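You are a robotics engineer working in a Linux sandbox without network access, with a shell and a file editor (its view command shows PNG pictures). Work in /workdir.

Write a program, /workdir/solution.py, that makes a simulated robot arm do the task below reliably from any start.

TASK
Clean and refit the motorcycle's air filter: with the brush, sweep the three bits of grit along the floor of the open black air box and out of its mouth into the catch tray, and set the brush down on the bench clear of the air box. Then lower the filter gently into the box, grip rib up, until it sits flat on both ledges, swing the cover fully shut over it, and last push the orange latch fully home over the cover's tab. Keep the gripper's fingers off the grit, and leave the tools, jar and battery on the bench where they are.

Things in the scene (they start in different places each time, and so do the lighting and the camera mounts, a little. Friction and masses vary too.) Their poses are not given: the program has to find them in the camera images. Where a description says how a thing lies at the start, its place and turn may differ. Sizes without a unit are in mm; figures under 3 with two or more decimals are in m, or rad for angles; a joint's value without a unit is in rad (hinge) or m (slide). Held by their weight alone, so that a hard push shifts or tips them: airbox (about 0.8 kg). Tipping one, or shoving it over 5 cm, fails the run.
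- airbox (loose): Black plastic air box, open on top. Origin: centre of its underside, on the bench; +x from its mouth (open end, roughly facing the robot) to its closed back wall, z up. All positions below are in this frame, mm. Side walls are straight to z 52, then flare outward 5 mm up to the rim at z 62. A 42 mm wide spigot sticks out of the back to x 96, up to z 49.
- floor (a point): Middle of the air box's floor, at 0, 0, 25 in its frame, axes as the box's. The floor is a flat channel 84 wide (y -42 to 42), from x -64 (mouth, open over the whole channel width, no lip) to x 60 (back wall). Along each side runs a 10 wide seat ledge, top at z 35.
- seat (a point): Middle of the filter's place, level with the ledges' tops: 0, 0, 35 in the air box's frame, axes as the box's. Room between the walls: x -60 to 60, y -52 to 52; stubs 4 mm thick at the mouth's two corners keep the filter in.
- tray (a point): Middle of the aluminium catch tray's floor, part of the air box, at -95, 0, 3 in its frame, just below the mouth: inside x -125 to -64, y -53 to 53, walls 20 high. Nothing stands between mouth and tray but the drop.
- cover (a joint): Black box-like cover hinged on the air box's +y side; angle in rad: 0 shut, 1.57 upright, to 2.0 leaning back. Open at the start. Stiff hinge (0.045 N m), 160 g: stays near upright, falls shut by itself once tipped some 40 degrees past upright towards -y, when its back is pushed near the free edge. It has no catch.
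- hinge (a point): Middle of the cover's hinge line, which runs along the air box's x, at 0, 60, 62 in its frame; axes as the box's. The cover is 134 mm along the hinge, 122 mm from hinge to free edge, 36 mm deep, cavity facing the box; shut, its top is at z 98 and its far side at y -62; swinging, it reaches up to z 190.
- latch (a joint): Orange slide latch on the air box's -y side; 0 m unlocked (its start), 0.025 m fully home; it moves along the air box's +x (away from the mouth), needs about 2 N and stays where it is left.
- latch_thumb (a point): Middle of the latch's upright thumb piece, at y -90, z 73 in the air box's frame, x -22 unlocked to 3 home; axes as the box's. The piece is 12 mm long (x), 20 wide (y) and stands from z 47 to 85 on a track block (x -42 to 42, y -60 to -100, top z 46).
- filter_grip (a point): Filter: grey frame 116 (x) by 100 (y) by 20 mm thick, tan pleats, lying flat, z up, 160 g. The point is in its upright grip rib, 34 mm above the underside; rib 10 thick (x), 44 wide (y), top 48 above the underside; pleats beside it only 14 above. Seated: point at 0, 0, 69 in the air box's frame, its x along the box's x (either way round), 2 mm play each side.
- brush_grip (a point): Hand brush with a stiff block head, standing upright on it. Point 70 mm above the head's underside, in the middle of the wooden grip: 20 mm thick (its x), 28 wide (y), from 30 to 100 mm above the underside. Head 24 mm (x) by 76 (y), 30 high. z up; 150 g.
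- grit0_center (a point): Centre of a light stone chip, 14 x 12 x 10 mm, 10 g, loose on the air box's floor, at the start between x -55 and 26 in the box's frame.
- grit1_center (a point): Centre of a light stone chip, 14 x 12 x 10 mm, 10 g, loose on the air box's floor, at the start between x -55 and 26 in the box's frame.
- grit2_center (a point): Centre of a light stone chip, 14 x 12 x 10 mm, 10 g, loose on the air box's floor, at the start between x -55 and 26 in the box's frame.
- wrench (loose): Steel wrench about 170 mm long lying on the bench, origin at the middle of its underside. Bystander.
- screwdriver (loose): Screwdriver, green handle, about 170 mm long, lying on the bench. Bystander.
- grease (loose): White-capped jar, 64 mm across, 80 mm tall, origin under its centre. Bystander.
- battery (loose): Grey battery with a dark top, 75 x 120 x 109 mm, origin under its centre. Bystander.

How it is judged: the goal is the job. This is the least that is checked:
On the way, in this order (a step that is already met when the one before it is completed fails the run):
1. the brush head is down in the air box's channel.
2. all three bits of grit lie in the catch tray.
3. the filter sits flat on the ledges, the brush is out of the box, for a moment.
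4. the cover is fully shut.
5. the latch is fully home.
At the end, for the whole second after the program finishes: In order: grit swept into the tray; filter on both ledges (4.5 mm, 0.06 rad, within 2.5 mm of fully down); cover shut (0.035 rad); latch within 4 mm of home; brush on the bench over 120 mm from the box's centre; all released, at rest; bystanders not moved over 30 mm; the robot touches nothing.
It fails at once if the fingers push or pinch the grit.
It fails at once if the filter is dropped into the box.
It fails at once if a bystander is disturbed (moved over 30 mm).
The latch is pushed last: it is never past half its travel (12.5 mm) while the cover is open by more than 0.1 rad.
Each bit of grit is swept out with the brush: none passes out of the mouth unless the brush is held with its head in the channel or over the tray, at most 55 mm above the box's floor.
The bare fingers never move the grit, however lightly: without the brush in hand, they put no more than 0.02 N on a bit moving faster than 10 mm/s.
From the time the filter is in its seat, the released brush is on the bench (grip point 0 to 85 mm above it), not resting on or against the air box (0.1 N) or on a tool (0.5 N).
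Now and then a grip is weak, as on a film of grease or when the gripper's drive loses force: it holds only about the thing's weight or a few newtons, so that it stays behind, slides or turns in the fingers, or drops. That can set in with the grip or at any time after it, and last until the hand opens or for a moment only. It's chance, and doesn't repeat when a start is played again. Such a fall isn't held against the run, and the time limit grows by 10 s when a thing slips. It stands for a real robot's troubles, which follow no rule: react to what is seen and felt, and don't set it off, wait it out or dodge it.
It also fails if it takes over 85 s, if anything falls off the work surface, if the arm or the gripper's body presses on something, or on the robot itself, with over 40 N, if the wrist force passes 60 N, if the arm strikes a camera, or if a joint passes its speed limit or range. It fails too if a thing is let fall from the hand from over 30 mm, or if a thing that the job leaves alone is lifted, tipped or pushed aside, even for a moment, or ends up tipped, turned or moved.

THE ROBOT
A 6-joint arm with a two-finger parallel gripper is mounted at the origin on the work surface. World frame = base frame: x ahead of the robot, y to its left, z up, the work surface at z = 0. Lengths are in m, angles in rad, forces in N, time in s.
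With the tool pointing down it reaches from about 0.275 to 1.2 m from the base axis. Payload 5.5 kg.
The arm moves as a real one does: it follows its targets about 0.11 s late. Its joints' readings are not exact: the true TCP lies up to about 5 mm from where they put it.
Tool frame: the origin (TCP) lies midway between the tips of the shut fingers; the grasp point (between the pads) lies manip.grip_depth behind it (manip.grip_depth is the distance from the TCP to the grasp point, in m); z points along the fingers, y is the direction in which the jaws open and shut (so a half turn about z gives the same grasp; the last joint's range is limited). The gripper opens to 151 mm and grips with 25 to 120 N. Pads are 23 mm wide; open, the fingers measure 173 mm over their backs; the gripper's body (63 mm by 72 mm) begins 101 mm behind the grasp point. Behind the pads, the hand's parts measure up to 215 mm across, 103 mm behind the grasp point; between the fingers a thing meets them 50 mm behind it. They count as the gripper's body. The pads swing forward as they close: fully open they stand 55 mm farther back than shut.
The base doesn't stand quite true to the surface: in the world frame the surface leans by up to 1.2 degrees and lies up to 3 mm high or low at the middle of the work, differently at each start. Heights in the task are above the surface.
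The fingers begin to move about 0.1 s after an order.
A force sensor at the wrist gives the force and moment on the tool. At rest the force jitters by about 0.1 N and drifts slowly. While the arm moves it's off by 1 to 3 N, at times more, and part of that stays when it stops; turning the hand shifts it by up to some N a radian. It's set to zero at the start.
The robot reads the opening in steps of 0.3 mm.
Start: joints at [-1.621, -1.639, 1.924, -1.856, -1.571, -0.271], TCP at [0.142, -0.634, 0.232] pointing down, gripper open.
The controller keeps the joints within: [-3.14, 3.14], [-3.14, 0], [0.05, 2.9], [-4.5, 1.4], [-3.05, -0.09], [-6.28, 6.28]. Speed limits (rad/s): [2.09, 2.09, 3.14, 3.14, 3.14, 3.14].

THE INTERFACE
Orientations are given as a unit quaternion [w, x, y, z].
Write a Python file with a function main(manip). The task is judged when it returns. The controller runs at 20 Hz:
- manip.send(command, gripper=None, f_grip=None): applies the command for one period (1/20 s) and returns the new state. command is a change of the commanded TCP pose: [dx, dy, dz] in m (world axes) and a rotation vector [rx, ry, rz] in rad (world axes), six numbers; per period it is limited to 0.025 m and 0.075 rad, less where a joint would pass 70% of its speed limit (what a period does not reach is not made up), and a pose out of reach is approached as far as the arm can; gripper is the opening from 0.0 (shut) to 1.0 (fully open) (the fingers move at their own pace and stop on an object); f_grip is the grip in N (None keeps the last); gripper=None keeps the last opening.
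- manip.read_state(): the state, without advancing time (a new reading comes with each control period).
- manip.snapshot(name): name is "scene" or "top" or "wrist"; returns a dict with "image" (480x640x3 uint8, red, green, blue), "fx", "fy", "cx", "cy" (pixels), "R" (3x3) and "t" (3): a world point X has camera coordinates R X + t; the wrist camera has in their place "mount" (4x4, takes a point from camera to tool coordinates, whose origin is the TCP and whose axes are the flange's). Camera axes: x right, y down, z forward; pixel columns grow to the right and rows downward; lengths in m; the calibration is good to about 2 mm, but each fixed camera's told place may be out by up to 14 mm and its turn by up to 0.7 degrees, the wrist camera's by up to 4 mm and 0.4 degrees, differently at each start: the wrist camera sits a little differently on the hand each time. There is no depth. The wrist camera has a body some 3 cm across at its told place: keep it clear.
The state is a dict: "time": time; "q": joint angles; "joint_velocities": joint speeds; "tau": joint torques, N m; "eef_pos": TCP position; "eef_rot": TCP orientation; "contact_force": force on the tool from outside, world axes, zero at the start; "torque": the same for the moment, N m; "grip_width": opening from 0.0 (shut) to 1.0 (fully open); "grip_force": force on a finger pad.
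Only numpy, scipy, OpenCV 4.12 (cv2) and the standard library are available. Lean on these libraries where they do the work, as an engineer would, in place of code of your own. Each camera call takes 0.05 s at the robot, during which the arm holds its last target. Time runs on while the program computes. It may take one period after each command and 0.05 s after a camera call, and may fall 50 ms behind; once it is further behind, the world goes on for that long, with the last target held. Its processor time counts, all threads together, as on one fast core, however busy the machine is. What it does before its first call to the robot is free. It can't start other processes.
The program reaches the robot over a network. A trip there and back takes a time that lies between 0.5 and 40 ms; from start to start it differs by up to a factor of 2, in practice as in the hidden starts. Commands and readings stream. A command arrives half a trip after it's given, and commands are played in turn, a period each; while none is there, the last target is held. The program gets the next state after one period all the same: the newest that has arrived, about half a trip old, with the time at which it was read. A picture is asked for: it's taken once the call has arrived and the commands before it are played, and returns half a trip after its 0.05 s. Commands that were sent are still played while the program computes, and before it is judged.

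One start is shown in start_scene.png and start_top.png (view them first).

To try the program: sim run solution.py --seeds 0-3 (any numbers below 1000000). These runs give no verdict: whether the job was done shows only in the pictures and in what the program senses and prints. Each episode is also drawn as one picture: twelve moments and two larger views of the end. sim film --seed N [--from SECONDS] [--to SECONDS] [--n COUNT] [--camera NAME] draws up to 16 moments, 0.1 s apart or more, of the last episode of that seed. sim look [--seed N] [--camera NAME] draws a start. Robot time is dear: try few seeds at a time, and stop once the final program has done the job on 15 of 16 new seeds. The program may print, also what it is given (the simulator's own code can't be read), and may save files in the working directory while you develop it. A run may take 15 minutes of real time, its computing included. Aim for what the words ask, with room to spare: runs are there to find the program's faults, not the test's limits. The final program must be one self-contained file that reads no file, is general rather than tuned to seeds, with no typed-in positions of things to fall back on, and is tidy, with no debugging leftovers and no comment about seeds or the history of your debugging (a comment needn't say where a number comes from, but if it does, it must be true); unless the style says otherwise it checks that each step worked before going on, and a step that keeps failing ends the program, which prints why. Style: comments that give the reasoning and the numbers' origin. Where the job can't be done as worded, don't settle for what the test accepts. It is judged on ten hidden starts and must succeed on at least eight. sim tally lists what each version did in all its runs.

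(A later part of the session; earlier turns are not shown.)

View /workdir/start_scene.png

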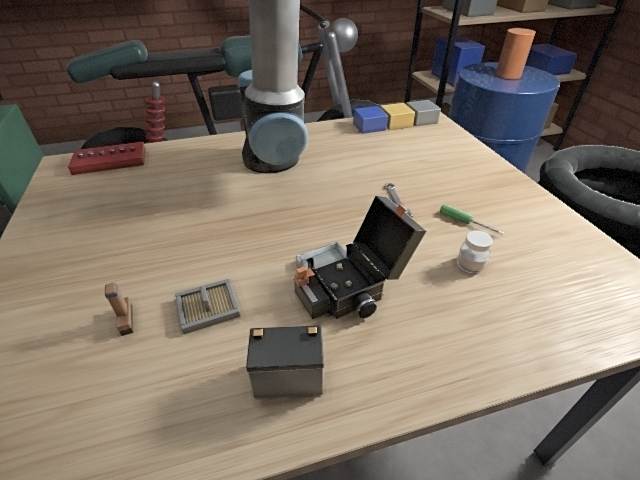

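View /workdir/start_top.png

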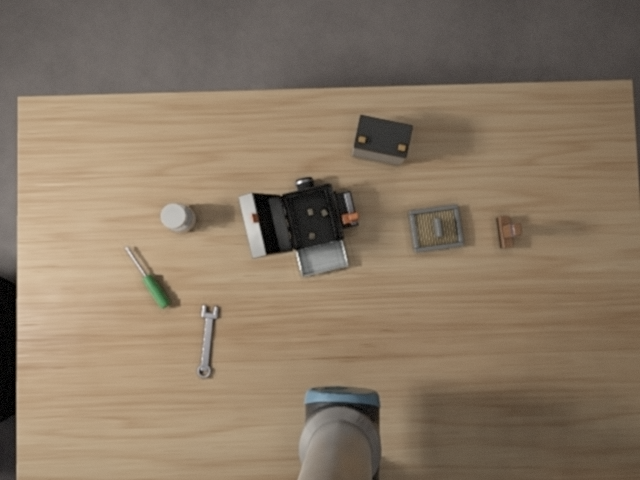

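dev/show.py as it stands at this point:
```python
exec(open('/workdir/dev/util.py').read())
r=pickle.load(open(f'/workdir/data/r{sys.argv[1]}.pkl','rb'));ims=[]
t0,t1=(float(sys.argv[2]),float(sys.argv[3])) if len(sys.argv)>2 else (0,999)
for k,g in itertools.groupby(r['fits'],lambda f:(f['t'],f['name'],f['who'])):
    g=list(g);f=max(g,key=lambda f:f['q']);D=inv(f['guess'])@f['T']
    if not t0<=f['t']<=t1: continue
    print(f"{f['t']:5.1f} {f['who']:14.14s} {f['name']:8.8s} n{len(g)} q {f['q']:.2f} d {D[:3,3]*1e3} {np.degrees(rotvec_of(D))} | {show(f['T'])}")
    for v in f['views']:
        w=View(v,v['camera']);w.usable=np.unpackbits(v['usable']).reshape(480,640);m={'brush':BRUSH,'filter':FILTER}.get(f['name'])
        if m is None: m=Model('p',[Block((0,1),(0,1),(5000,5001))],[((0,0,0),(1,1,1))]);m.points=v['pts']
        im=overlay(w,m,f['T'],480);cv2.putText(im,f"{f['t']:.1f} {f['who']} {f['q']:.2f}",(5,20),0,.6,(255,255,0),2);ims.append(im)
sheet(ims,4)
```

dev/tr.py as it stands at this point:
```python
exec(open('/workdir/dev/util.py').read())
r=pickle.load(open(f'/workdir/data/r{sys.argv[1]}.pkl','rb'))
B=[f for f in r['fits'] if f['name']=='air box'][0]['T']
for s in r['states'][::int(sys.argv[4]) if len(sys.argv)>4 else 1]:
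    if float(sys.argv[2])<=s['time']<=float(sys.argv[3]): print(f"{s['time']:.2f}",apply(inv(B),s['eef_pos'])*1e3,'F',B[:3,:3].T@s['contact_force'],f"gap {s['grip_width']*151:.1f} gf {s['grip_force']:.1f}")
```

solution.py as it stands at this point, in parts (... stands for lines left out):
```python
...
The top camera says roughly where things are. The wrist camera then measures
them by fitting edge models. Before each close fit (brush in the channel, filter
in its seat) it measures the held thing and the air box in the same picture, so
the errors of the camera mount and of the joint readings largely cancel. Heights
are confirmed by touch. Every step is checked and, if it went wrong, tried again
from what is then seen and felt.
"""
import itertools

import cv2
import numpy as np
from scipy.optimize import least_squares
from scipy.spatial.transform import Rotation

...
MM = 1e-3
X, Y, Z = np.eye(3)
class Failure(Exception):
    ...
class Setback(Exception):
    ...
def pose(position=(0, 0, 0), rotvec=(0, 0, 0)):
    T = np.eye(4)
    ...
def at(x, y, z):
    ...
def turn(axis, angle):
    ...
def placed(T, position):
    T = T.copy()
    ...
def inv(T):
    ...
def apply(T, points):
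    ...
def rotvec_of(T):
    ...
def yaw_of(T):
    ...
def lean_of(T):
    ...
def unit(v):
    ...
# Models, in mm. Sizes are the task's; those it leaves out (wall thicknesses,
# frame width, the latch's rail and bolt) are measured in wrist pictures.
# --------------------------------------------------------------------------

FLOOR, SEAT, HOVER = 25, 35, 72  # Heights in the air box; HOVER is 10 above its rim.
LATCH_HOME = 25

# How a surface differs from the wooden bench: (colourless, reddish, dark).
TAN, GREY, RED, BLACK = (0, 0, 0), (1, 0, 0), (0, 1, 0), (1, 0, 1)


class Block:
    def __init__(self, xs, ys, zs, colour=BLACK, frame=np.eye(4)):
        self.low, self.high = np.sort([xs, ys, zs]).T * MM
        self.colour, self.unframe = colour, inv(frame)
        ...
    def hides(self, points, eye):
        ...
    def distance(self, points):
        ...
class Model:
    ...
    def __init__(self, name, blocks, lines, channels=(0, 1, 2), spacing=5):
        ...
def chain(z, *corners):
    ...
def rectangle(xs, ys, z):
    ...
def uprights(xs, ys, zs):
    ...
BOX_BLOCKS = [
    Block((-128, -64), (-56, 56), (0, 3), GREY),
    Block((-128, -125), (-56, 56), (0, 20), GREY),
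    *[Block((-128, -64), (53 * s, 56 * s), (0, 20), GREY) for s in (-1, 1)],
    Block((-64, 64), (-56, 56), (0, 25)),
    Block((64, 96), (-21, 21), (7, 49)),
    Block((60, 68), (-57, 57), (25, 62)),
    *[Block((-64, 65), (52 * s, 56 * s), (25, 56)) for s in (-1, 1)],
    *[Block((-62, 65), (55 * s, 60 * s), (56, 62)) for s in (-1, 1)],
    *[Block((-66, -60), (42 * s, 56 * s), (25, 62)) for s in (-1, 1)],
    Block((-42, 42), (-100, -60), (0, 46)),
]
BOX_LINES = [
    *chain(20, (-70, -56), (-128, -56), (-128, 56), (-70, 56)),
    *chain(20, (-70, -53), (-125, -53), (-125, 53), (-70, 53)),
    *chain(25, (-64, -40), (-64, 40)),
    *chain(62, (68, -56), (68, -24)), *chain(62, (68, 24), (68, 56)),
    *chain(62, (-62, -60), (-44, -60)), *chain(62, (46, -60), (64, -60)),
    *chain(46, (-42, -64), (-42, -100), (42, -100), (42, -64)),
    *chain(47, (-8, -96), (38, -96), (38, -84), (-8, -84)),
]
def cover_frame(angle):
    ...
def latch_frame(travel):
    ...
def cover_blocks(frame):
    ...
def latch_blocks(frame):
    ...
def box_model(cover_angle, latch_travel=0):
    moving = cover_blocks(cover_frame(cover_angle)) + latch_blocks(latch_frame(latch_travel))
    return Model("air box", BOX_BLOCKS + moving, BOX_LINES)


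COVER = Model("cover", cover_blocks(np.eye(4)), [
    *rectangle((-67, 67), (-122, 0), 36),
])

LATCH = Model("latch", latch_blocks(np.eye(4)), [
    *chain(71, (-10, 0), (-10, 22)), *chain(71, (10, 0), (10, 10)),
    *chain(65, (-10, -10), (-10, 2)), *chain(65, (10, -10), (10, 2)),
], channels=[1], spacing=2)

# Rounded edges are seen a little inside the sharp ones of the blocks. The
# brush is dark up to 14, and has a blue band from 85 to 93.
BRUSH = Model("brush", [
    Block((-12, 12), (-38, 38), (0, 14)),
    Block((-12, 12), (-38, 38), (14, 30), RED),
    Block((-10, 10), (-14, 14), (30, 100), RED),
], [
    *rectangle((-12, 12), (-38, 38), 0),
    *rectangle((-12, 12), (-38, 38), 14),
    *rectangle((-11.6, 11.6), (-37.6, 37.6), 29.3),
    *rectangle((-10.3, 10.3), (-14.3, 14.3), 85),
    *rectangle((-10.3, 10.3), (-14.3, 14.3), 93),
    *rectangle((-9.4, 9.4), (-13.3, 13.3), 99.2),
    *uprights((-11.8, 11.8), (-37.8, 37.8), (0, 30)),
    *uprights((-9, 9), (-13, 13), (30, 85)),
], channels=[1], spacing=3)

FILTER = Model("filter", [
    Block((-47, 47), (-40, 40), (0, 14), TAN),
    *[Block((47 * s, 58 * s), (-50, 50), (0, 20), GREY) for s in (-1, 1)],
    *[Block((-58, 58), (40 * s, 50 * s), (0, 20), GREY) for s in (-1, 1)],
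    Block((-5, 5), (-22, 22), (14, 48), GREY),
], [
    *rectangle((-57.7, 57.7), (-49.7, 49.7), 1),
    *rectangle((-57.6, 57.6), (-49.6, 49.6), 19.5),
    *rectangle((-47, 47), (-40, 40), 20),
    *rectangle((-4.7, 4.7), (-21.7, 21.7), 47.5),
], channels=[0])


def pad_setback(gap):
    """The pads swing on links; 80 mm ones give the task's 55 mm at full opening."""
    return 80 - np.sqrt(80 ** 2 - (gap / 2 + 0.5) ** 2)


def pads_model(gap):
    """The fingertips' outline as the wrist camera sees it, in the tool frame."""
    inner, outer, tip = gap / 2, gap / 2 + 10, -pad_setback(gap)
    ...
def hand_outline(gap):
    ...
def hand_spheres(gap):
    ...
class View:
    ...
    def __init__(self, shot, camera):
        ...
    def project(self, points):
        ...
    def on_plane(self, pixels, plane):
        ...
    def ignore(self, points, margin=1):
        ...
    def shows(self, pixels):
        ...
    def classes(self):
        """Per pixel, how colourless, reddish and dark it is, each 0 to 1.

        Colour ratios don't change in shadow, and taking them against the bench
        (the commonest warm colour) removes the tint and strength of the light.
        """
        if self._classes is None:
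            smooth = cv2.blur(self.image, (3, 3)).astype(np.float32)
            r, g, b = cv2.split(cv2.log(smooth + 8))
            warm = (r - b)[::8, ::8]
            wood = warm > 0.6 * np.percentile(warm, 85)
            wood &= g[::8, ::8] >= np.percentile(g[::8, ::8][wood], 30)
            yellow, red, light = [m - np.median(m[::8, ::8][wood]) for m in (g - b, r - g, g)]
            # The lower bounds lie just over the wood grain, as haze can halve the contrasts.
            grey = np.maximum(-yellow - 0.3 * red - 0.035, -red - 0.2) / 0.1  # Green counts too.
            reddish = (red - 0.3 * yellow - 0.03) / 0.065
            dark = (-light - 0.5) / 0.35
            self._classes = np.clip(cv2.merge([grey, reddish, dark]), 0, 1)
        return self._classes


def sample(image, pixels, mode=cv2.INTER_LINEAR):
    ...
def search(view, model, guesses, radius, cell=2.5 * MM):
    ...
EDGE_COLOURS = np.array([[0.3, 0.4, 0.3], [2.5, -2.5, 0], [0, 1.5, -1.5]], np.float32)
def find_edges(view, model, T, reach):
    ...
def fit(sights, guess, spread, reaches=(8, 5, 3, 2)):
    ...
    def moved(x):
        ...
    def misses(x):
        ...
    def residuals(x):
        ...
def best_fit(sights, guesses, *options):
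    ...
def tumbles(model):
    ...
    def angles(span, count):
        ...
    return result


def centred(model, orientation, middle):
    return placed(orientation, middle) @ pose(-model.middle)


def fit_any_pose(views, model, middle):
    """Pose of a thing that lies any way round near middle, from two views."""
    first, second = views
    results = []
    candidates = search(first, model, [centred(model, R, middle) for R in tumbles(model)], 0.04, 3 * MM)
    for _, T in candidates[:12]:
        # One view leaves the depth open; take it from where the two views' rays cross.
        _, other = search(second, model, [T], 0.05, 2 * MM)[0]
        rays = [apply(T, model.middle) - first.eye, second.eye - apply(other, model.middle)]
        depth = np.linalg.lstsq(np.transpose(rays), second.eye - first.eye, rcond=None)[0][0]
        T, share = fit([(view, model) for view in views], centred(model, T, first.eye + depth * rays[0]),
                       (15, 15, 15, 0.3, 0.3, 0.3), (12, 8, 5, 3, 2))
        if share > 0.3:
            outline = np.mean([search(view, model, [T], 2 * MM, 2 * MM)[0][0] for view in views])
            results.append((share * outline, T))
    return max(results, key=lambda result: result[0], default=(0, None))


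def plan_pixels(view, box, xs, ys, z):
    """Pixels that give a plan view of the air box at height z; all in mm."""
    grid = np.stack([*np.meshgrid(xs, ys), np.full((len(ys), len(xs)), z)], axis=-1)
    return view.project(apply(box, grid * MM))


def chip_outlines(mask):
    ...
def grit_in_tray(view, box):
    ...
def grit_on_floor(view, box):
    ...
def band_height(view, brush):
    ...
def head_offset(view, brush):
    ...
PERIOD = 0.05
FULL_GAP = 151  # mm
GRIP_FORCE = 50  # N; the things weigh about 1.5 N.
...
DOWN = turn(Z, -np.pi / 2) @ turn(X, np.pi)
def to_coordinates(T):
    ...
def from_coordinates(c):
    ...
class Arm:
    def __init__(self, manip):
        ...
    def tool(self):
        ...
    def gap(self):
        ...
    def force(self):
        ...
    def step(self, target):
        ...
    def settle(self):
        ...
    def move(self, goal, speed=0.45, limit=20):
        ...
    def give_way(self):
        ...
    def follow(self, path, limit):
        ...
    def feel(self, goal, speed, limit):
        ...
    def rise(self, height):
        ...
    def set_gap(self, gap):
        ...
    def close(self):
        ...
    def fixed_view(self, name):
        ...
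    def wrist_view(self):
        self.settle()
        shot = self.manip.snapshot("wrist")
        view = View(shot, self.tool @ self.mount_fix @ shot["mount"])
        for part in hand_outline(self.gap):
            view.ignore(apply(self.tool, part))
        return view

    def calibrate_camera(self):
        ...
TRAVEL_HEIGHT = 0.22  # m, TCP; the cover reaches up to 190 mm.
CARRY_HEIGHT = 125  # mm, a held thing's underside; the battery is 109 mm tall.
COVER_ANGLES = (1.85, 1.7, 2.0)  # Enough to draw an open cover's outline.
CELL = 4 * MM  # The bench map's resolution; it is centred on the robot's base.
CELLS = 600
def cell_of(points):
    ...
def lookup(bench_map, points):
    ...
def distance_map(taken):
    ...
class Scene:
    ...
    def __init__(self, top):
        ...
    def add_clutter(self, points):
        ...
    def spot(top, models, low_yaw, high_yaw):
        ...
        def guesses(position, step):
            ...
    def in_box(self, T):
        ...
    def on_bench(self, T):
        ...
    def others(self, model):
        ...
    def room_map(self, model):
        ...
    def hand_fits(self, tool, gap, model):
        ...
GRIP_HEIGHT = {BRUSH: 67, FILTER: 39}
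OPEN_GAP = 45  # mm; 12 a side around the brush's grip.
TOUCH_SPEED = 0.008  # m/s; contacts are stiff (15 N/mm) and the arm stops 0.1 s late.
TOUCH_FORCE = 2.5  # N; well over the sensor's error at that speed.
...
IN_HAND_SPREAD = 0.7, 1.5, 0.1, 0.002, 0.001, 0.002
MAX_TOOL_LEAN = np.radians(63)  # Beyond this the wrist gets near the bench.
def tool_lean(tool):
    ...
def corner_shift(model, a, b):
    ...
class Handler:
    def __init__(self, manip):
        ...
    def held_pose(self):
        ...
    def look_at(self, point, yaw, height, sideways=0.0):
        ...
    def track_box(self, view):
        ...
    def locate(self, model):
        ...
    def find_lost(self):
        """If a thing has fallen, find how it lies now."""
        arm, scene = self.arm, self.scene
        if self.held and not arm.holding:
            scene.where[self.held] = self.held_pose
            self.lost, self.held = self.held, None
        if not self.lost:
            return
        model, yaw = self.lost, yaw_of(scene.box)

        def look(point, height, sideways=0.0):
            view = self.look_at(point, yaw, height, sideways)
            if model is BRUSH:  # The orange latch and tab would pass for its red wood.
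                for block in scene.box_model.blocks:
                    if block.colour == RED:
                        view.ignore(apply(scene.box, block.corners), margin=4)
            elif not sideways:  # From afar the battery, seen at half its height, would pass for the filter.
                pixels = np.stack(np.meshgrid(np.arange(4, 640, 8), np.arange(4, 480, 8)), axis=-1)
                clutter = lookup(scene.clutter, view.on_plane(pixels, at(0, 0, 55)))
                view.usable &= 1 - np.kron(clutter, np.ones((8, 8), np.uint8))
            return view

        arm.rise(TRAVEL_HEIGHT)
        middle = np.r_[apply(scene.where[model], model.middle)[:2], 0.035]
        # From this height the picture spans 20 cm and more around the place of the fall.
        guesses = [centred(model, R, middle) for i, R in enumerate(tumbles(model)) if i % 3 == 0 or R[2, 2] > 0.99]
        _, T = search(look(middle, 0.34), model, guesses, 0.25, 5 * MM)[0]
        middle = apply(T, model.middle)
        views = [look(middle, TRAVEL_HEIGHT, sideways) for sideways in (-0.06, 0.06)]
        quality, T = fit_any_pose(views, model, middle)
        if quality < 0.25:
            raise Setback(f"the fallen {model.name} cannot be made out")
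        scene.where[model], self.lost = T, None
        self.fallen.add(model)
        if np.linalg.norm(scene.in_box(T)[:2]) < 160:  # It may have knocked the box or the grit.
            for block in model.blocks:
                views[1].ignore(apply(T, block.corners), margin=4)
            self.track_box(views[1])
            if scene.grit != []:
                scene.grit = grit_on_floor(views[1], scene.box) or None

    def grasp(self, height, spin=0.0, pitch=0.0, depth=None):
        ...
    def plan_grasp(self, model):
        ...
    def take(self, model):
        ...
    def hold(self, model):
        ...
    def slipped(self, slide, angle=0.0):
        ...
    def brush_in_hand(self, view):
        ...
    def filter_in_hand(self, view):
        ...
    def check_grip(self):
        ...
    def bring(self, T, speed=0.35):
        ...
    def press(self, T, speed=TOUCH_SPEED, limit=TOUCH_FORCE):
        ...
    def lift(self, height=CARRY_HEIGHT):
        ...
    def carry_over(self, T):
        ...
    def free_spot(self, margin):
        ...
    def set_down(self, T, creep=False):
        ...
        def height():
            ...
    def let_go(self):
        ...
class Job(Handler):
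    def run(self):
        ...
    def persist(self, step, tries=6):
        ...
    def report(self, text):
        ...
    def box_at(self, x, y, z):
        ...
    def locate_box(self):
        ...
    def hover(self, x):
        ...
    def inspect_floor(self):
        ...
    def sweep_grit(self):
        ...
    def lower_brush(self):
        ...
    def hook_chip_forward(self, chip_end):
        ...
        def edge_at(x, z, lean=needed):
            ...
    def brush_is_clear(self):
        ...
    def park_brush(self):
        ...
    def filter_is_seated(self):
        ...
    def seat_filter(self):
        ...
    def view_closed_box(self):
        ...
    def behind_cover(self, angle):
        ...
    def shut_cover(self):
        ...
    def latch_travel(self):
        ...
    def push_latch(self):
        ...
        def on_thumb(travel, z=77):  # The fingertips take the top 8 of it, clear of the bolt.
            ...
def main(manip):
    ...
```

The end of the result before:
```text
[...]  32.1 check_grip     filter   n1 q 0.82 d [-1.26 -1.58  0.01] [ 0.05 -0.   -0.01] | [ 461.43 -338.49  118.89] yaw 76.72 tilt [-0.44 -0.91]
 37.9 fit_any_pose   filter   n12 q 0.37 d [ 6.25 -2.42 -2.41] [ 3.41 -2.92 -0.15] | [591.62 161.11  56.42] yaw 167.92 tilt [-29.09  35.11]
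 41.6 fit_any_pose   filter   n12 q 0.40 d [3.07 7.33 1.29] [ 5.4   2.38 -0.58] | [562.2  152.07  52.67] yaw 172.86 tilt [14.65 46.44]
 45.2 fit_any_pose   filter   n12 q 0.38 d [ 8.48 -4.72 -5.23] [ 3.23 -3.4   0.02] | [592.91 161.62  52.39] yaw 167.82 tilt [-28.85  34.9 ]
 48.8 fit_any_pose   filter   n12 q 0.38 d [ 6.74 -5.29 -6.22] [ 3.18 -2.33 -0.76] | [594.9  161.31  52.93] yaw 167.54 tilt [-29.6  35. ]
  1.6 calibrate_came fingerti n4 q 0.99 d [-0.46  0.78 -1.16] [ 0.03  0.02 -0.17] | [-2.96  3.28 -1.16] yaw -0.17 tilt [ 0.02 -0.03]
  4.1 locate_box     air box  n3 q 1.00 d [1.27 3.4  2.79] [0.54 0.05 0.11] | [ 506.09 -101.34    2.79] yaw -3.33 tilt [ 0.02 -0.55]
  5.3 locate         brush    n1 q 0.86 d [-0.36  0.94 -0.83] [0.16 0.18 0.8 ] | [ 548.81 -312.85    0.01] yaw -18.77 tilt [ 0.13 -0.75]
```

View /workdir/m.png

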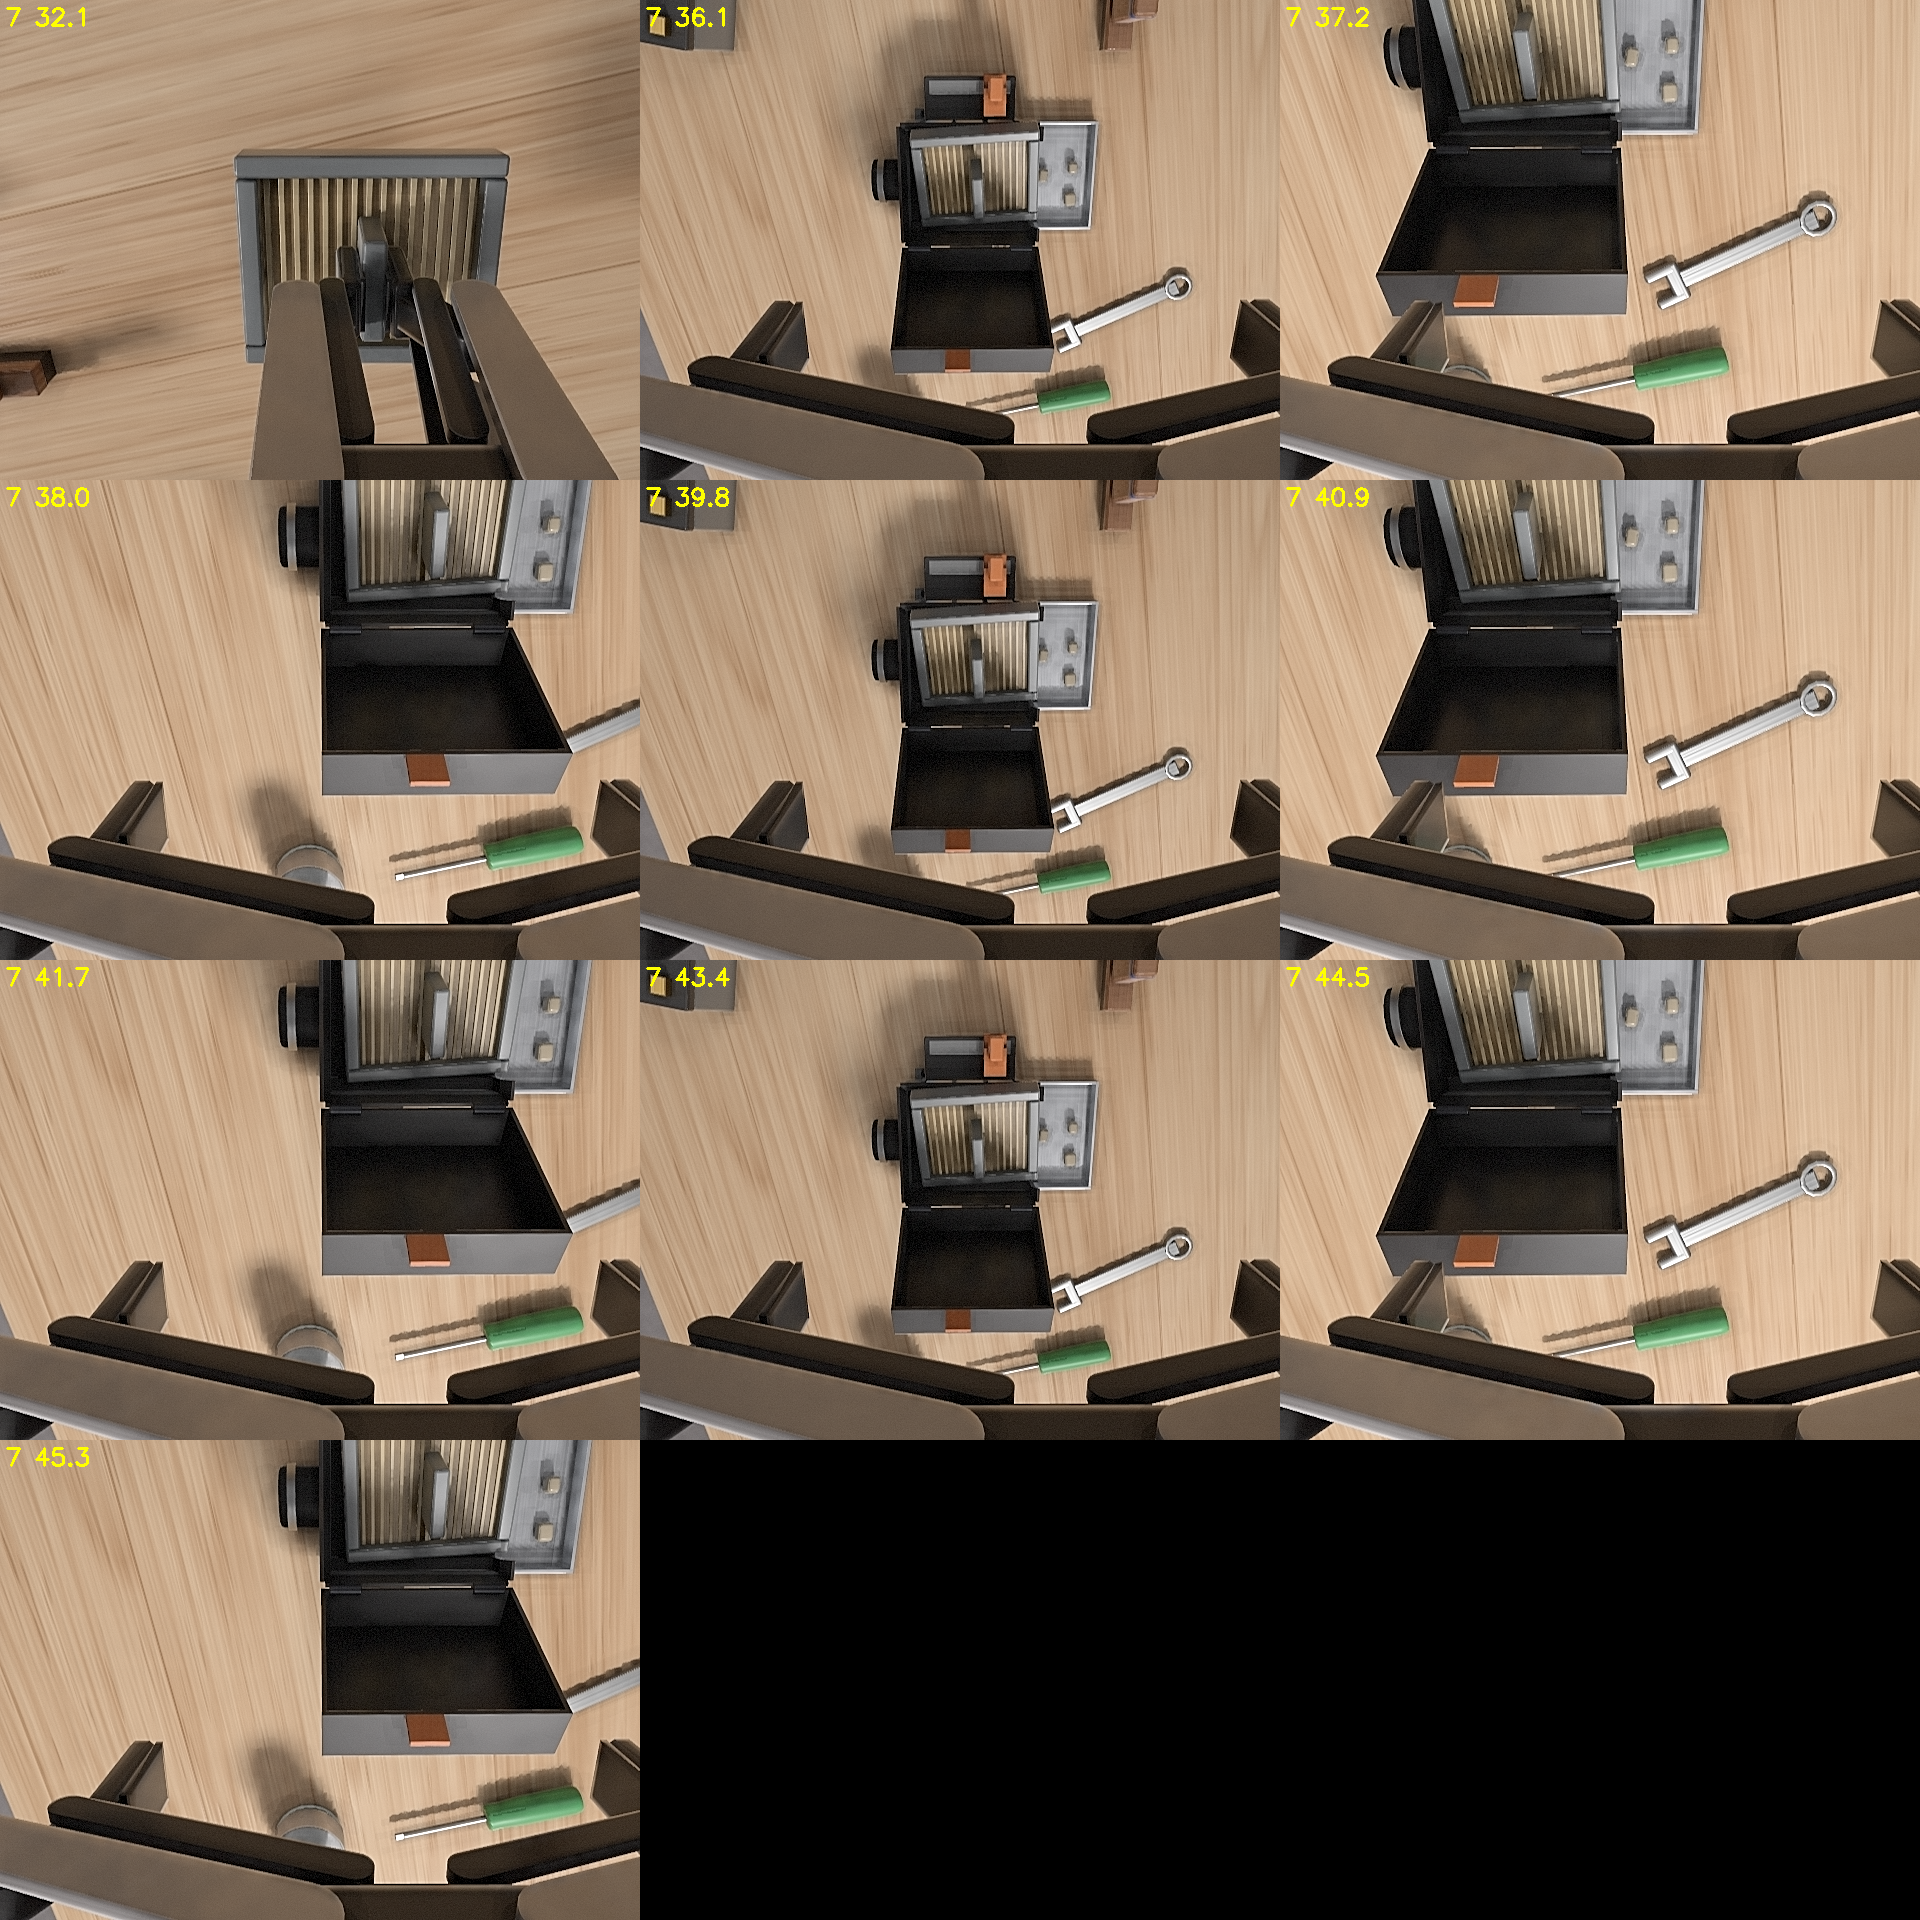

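```bash
cd /workdir; cp data/r7.pkl data/old7b.pkl; python3 - <<'E'
exec(open('dev/ed.py').read())
rep(M,'''(colourless, reddish, dark).
TAN, GREY, RED, BLACK = (0, 0, 0), (1, 0, 0), (0, 1, 0), (1, 0, 1)''','''(colourless, reddish, dark, striped).
GREY, RED, BLACK, PLEATS = (1, 0, 0, 0), (0, 1, 0, 0), (1, 0, 1, 0), (0, 0, 0, 1)''')
rep(M,"(0, 14), TAN)","(0, 14), PLEATS)")
rep(M,"], channels=[0])\n","""], channels=[0])
# Over the black box the grey frame doesn't stand out, but the wrist camera resolves the pleats.
FILTER_BY_PLEATS = copy.copy(FILTER)
FILTER_BY_PLEATS.channels = [3]
""")
rep(G,"import itertools","import copy\nimport itertools")
rep(V,"how colourless, reddish and dark it is","how colourless, reddish, dark and striped it is")
rep(V,"            self._classes = np.clip(cv2.merge([grey, reddish, dark]), 0, 1)","""            # Closing minus opening is large on fine stripes and nil at a lone edge.
            kernel = np.ones((9, 9), np.uint8)
            ripple = cv2.morphologyEx(g, cv2.MORPH_CLOSE, kernel) - cv2.morphologyEx(g, cv2.MORPH_OPEN, kernel)
            striped = np.minimum((ripple - 0.15) / 0.15, 1 - grey)
            self._classes = np.clip(cv2.merge([grey, reddish, dark, striped]), 0, 1)""")
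sub(J,"            elif not sideways:","            return view","")
rep(J,"        model, yaw = self.lost, yaw_of(scene.box)\n","        model, yaw = self.lost, yaw_of(scene.box)\n        sought = FILTER_BY_PLEATS if model is FILTER else model\n")
rep(J,"search(look(middle, 0.34), model,","search(look(middle, 0.34), sought,")
rep(J,"fit_any_pose(views, model, middle)","fit_any_pose(views, sought, middle)")
E
cat > dev/t8.py <<'E'
exec(open('/workdir/dev/util.py').read())
ims=[]
for f,t in (('old7',34),('old7b',35),('old4',14),('old4',15),('r1',37),('r6',65)):
    r=pickle.load(open(f'data/{f}.pkl','rb'));v=[v for v in r['shots'] if v['state']['time']>t][0];w=View(v,tool(v['state'])@v['mount'])
    for p in hand_outline(151): w.ignore(apply(tool(v['state']),p))
    c=w.on_plane([320,180],at(0,0,35));res=search(w,FILTER_BY_PLEATS,[centred(FILTER,R,c) for i,R in enumerate(tumbles(FILTER)) if i%3==0 or R[2,2]>.99],.25,5*MM)
    print([(round(q,2),w.project(apply(T,FILTER.middle)).round()) for q,T in res[:2]]);ims.append(np.dstack([(w.classes()[...,3]*255).astype('u1')]*3))
sheet(ims)
E
python3 dev/t8.py; python3 dev/tr.py 5 47.1 50.6 3; cp m.png m2.png; python3 dev/show.py 5 45 60
```

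View /workdir/m2.png

View /workdir/m.png

```text
[(0.85, array([340., 195.])), (0.85, array([340., 200.]))]
[(0.74, array([335., 180.])), (0.74, array([335., 185.]))]
[(0.85, array([370., 269.])), (0.84, array([370., 264.]))]
[(0.85, array([371., 347.])), (0.82, array([371., 347.]))]
[(0.85, array([307., 193.])), (0.83, array([307., 200.]))]
[(0.83, array([313., 193.])), (0.82, array([313., 200.]))]
47.15 [-22.32 -91.75  77.73] F [ 0.19 -0.22  0.04] gap 20.5 gf 0.0
47.30 [-22.31 -91.75  77.73] F [5.29 0.16 4.25] gap 11.5 gf 4.2
47.45 [-21.69 -91.8   78.36] F [-1.2  -0.39  9.23] gap 7.2 gf 51.3
47.60 [-21.69 -91.8   78.35] F [-1.28 -0.25  9.09] gap 7.2 gf 51.3
47.75 [-21.69 -91.79  78.36] F [-1.17 -0.2   9.2 ] gap 7.2 gf 51.3
47.90 [-21.7  -91.8   78.38] F [-0.56 -0.2   7.84] gap 7.2 gf 51.1
48.05 [-21.73 -91.79  78.39] F [ 0.2  -0.17  6.29] gap 7.2 gf 51.0
48.20 [-21.4  -91.79  78.39] F [-2.24 -0.51  8.64] gap 7.2 gf 51.4
48.35 [-19.43 -91.81  78.41] F [-2.05 -0.54  7.81] gap 7.2 gf 51.3
48.50 [-17.26 -91.82  78.43] F [-2.43 -0.4   6.82] gap 7.2 gf 51.2
48.65 [-15.06 -91.85  78.44] F [-2.05 -0.33  6.54] gap 7.2 gf 51.1
48.80 [-12.84 -91.87  78.46] F [-1.93 -0.14  5.77] gap 7.2 gf 51.1
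48.95 [-10.62 -91.88  78.46] F [-2.26 -0.43  5.45] gap 7.2 gf 51.1
49.10 [ -8.39 -91.9   78.46] F [-2.27  0.45  5.89] gap 7.2 gf 51.1
49.25 [ -6.14 -91.92  78.48] F [-2.04  0.06  5.76] gap 7.2 gf 51.1
49.40 [ -3.9  -91.93  78.49] F [-1.94  0.23  5.78] gap 7.2 gf 51.1
49.55 [ -1.67 -91.95  78.5 ] F [-2.07 -0.01  5.39] gap 7.2 gf 51.1
49.70 [  0.58 -91.98  78.5 ] F [-1.88  0.59  5.52] gap 7.2 gf 51.1
49.85 [  2.78 -91.99  78.52] F [-2.02  0.5   5.44] gap 7.2 gf 51.1
50.00 [  3.2  -92.    78.49] F [-4.34  0.08  8.  ] gap 7.2 gf 51.4
50.15 [  2.97 -91.99  78.15] F [-0.29  0.07  0.15] gap 16.1 gf 0.0
50.30 [  3.16 -92.06  78.23] F [-0.01 -0.07  0.36] gap 27.9 gf 0.0
50.45 [  2.54 -92.24  83.95] F [-0.07 -0.42 -3.22] gap 27.9 gf 0.0
50.60 [  2.79 -93.22 112.4 ] F [-0.42  0.39 -0.36] gap 27.9 gf 0.0
 45.4 track_box      air box  n1 q 0.98 d [-0.08  0.17  0.02] [-0.    0.    0.07] | [573.67 169.88   2.58] yaw -7.76 tilt [-0.3  -0.78]
 45.4 latch_travel   latch    n6 q 1.00 d [0.3 0.  0. ] [-0.  0. -0.] | [540.03  83.64   1.23] yaw -7.76 tilt [-0.3  -0.78]
 51.5 track_box      air box  n1 q 0.90 d [ 0.05 -0.27  0.01] [-0.    0.   -0.01] | [573.68 169.6    2.58] yaw -7.77 tilt [-0.3  -0.77]
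 51.5 latch_travel   latch    n6 q 0.92 d [1.81 0.   0.  ] [-0. -0.  0.] | [561.34  80.46   1.32] yaw -7.76 tilt [-0.3  -0.77]
 51.8 track_box      air box  n1 q 0.89 d [-0.04  0.    0.04] [-0.    0.   -0.05] | [573.65 169.61   2.62] yaw -7.82 tilt [-0.3  -0.77]
 51.8 latch_travel   latch    n6 q 1.00 d [0.24 0.   0.  ] [-0. -0. -0.] | [564.62  80.02   1.37] yaw -7.82 tilt [-0.3  -0.77]
 56.1 track_box      air box  n1 q 0.90 d [-0.   -0.01  0.  ] [-0.   -0.    0.14] | [573.64 169.6    2.62] yaw -7.67 tilt [-0.3  -0.77]
 56.1 latch_travel   latch    n6 q 1.00 d [ 0.17 -0.    0.  ] [-0. -0.  0.] | [564.77  79.99   1.38] yaw -7.67 tilt [-0.3  -0.77]
```

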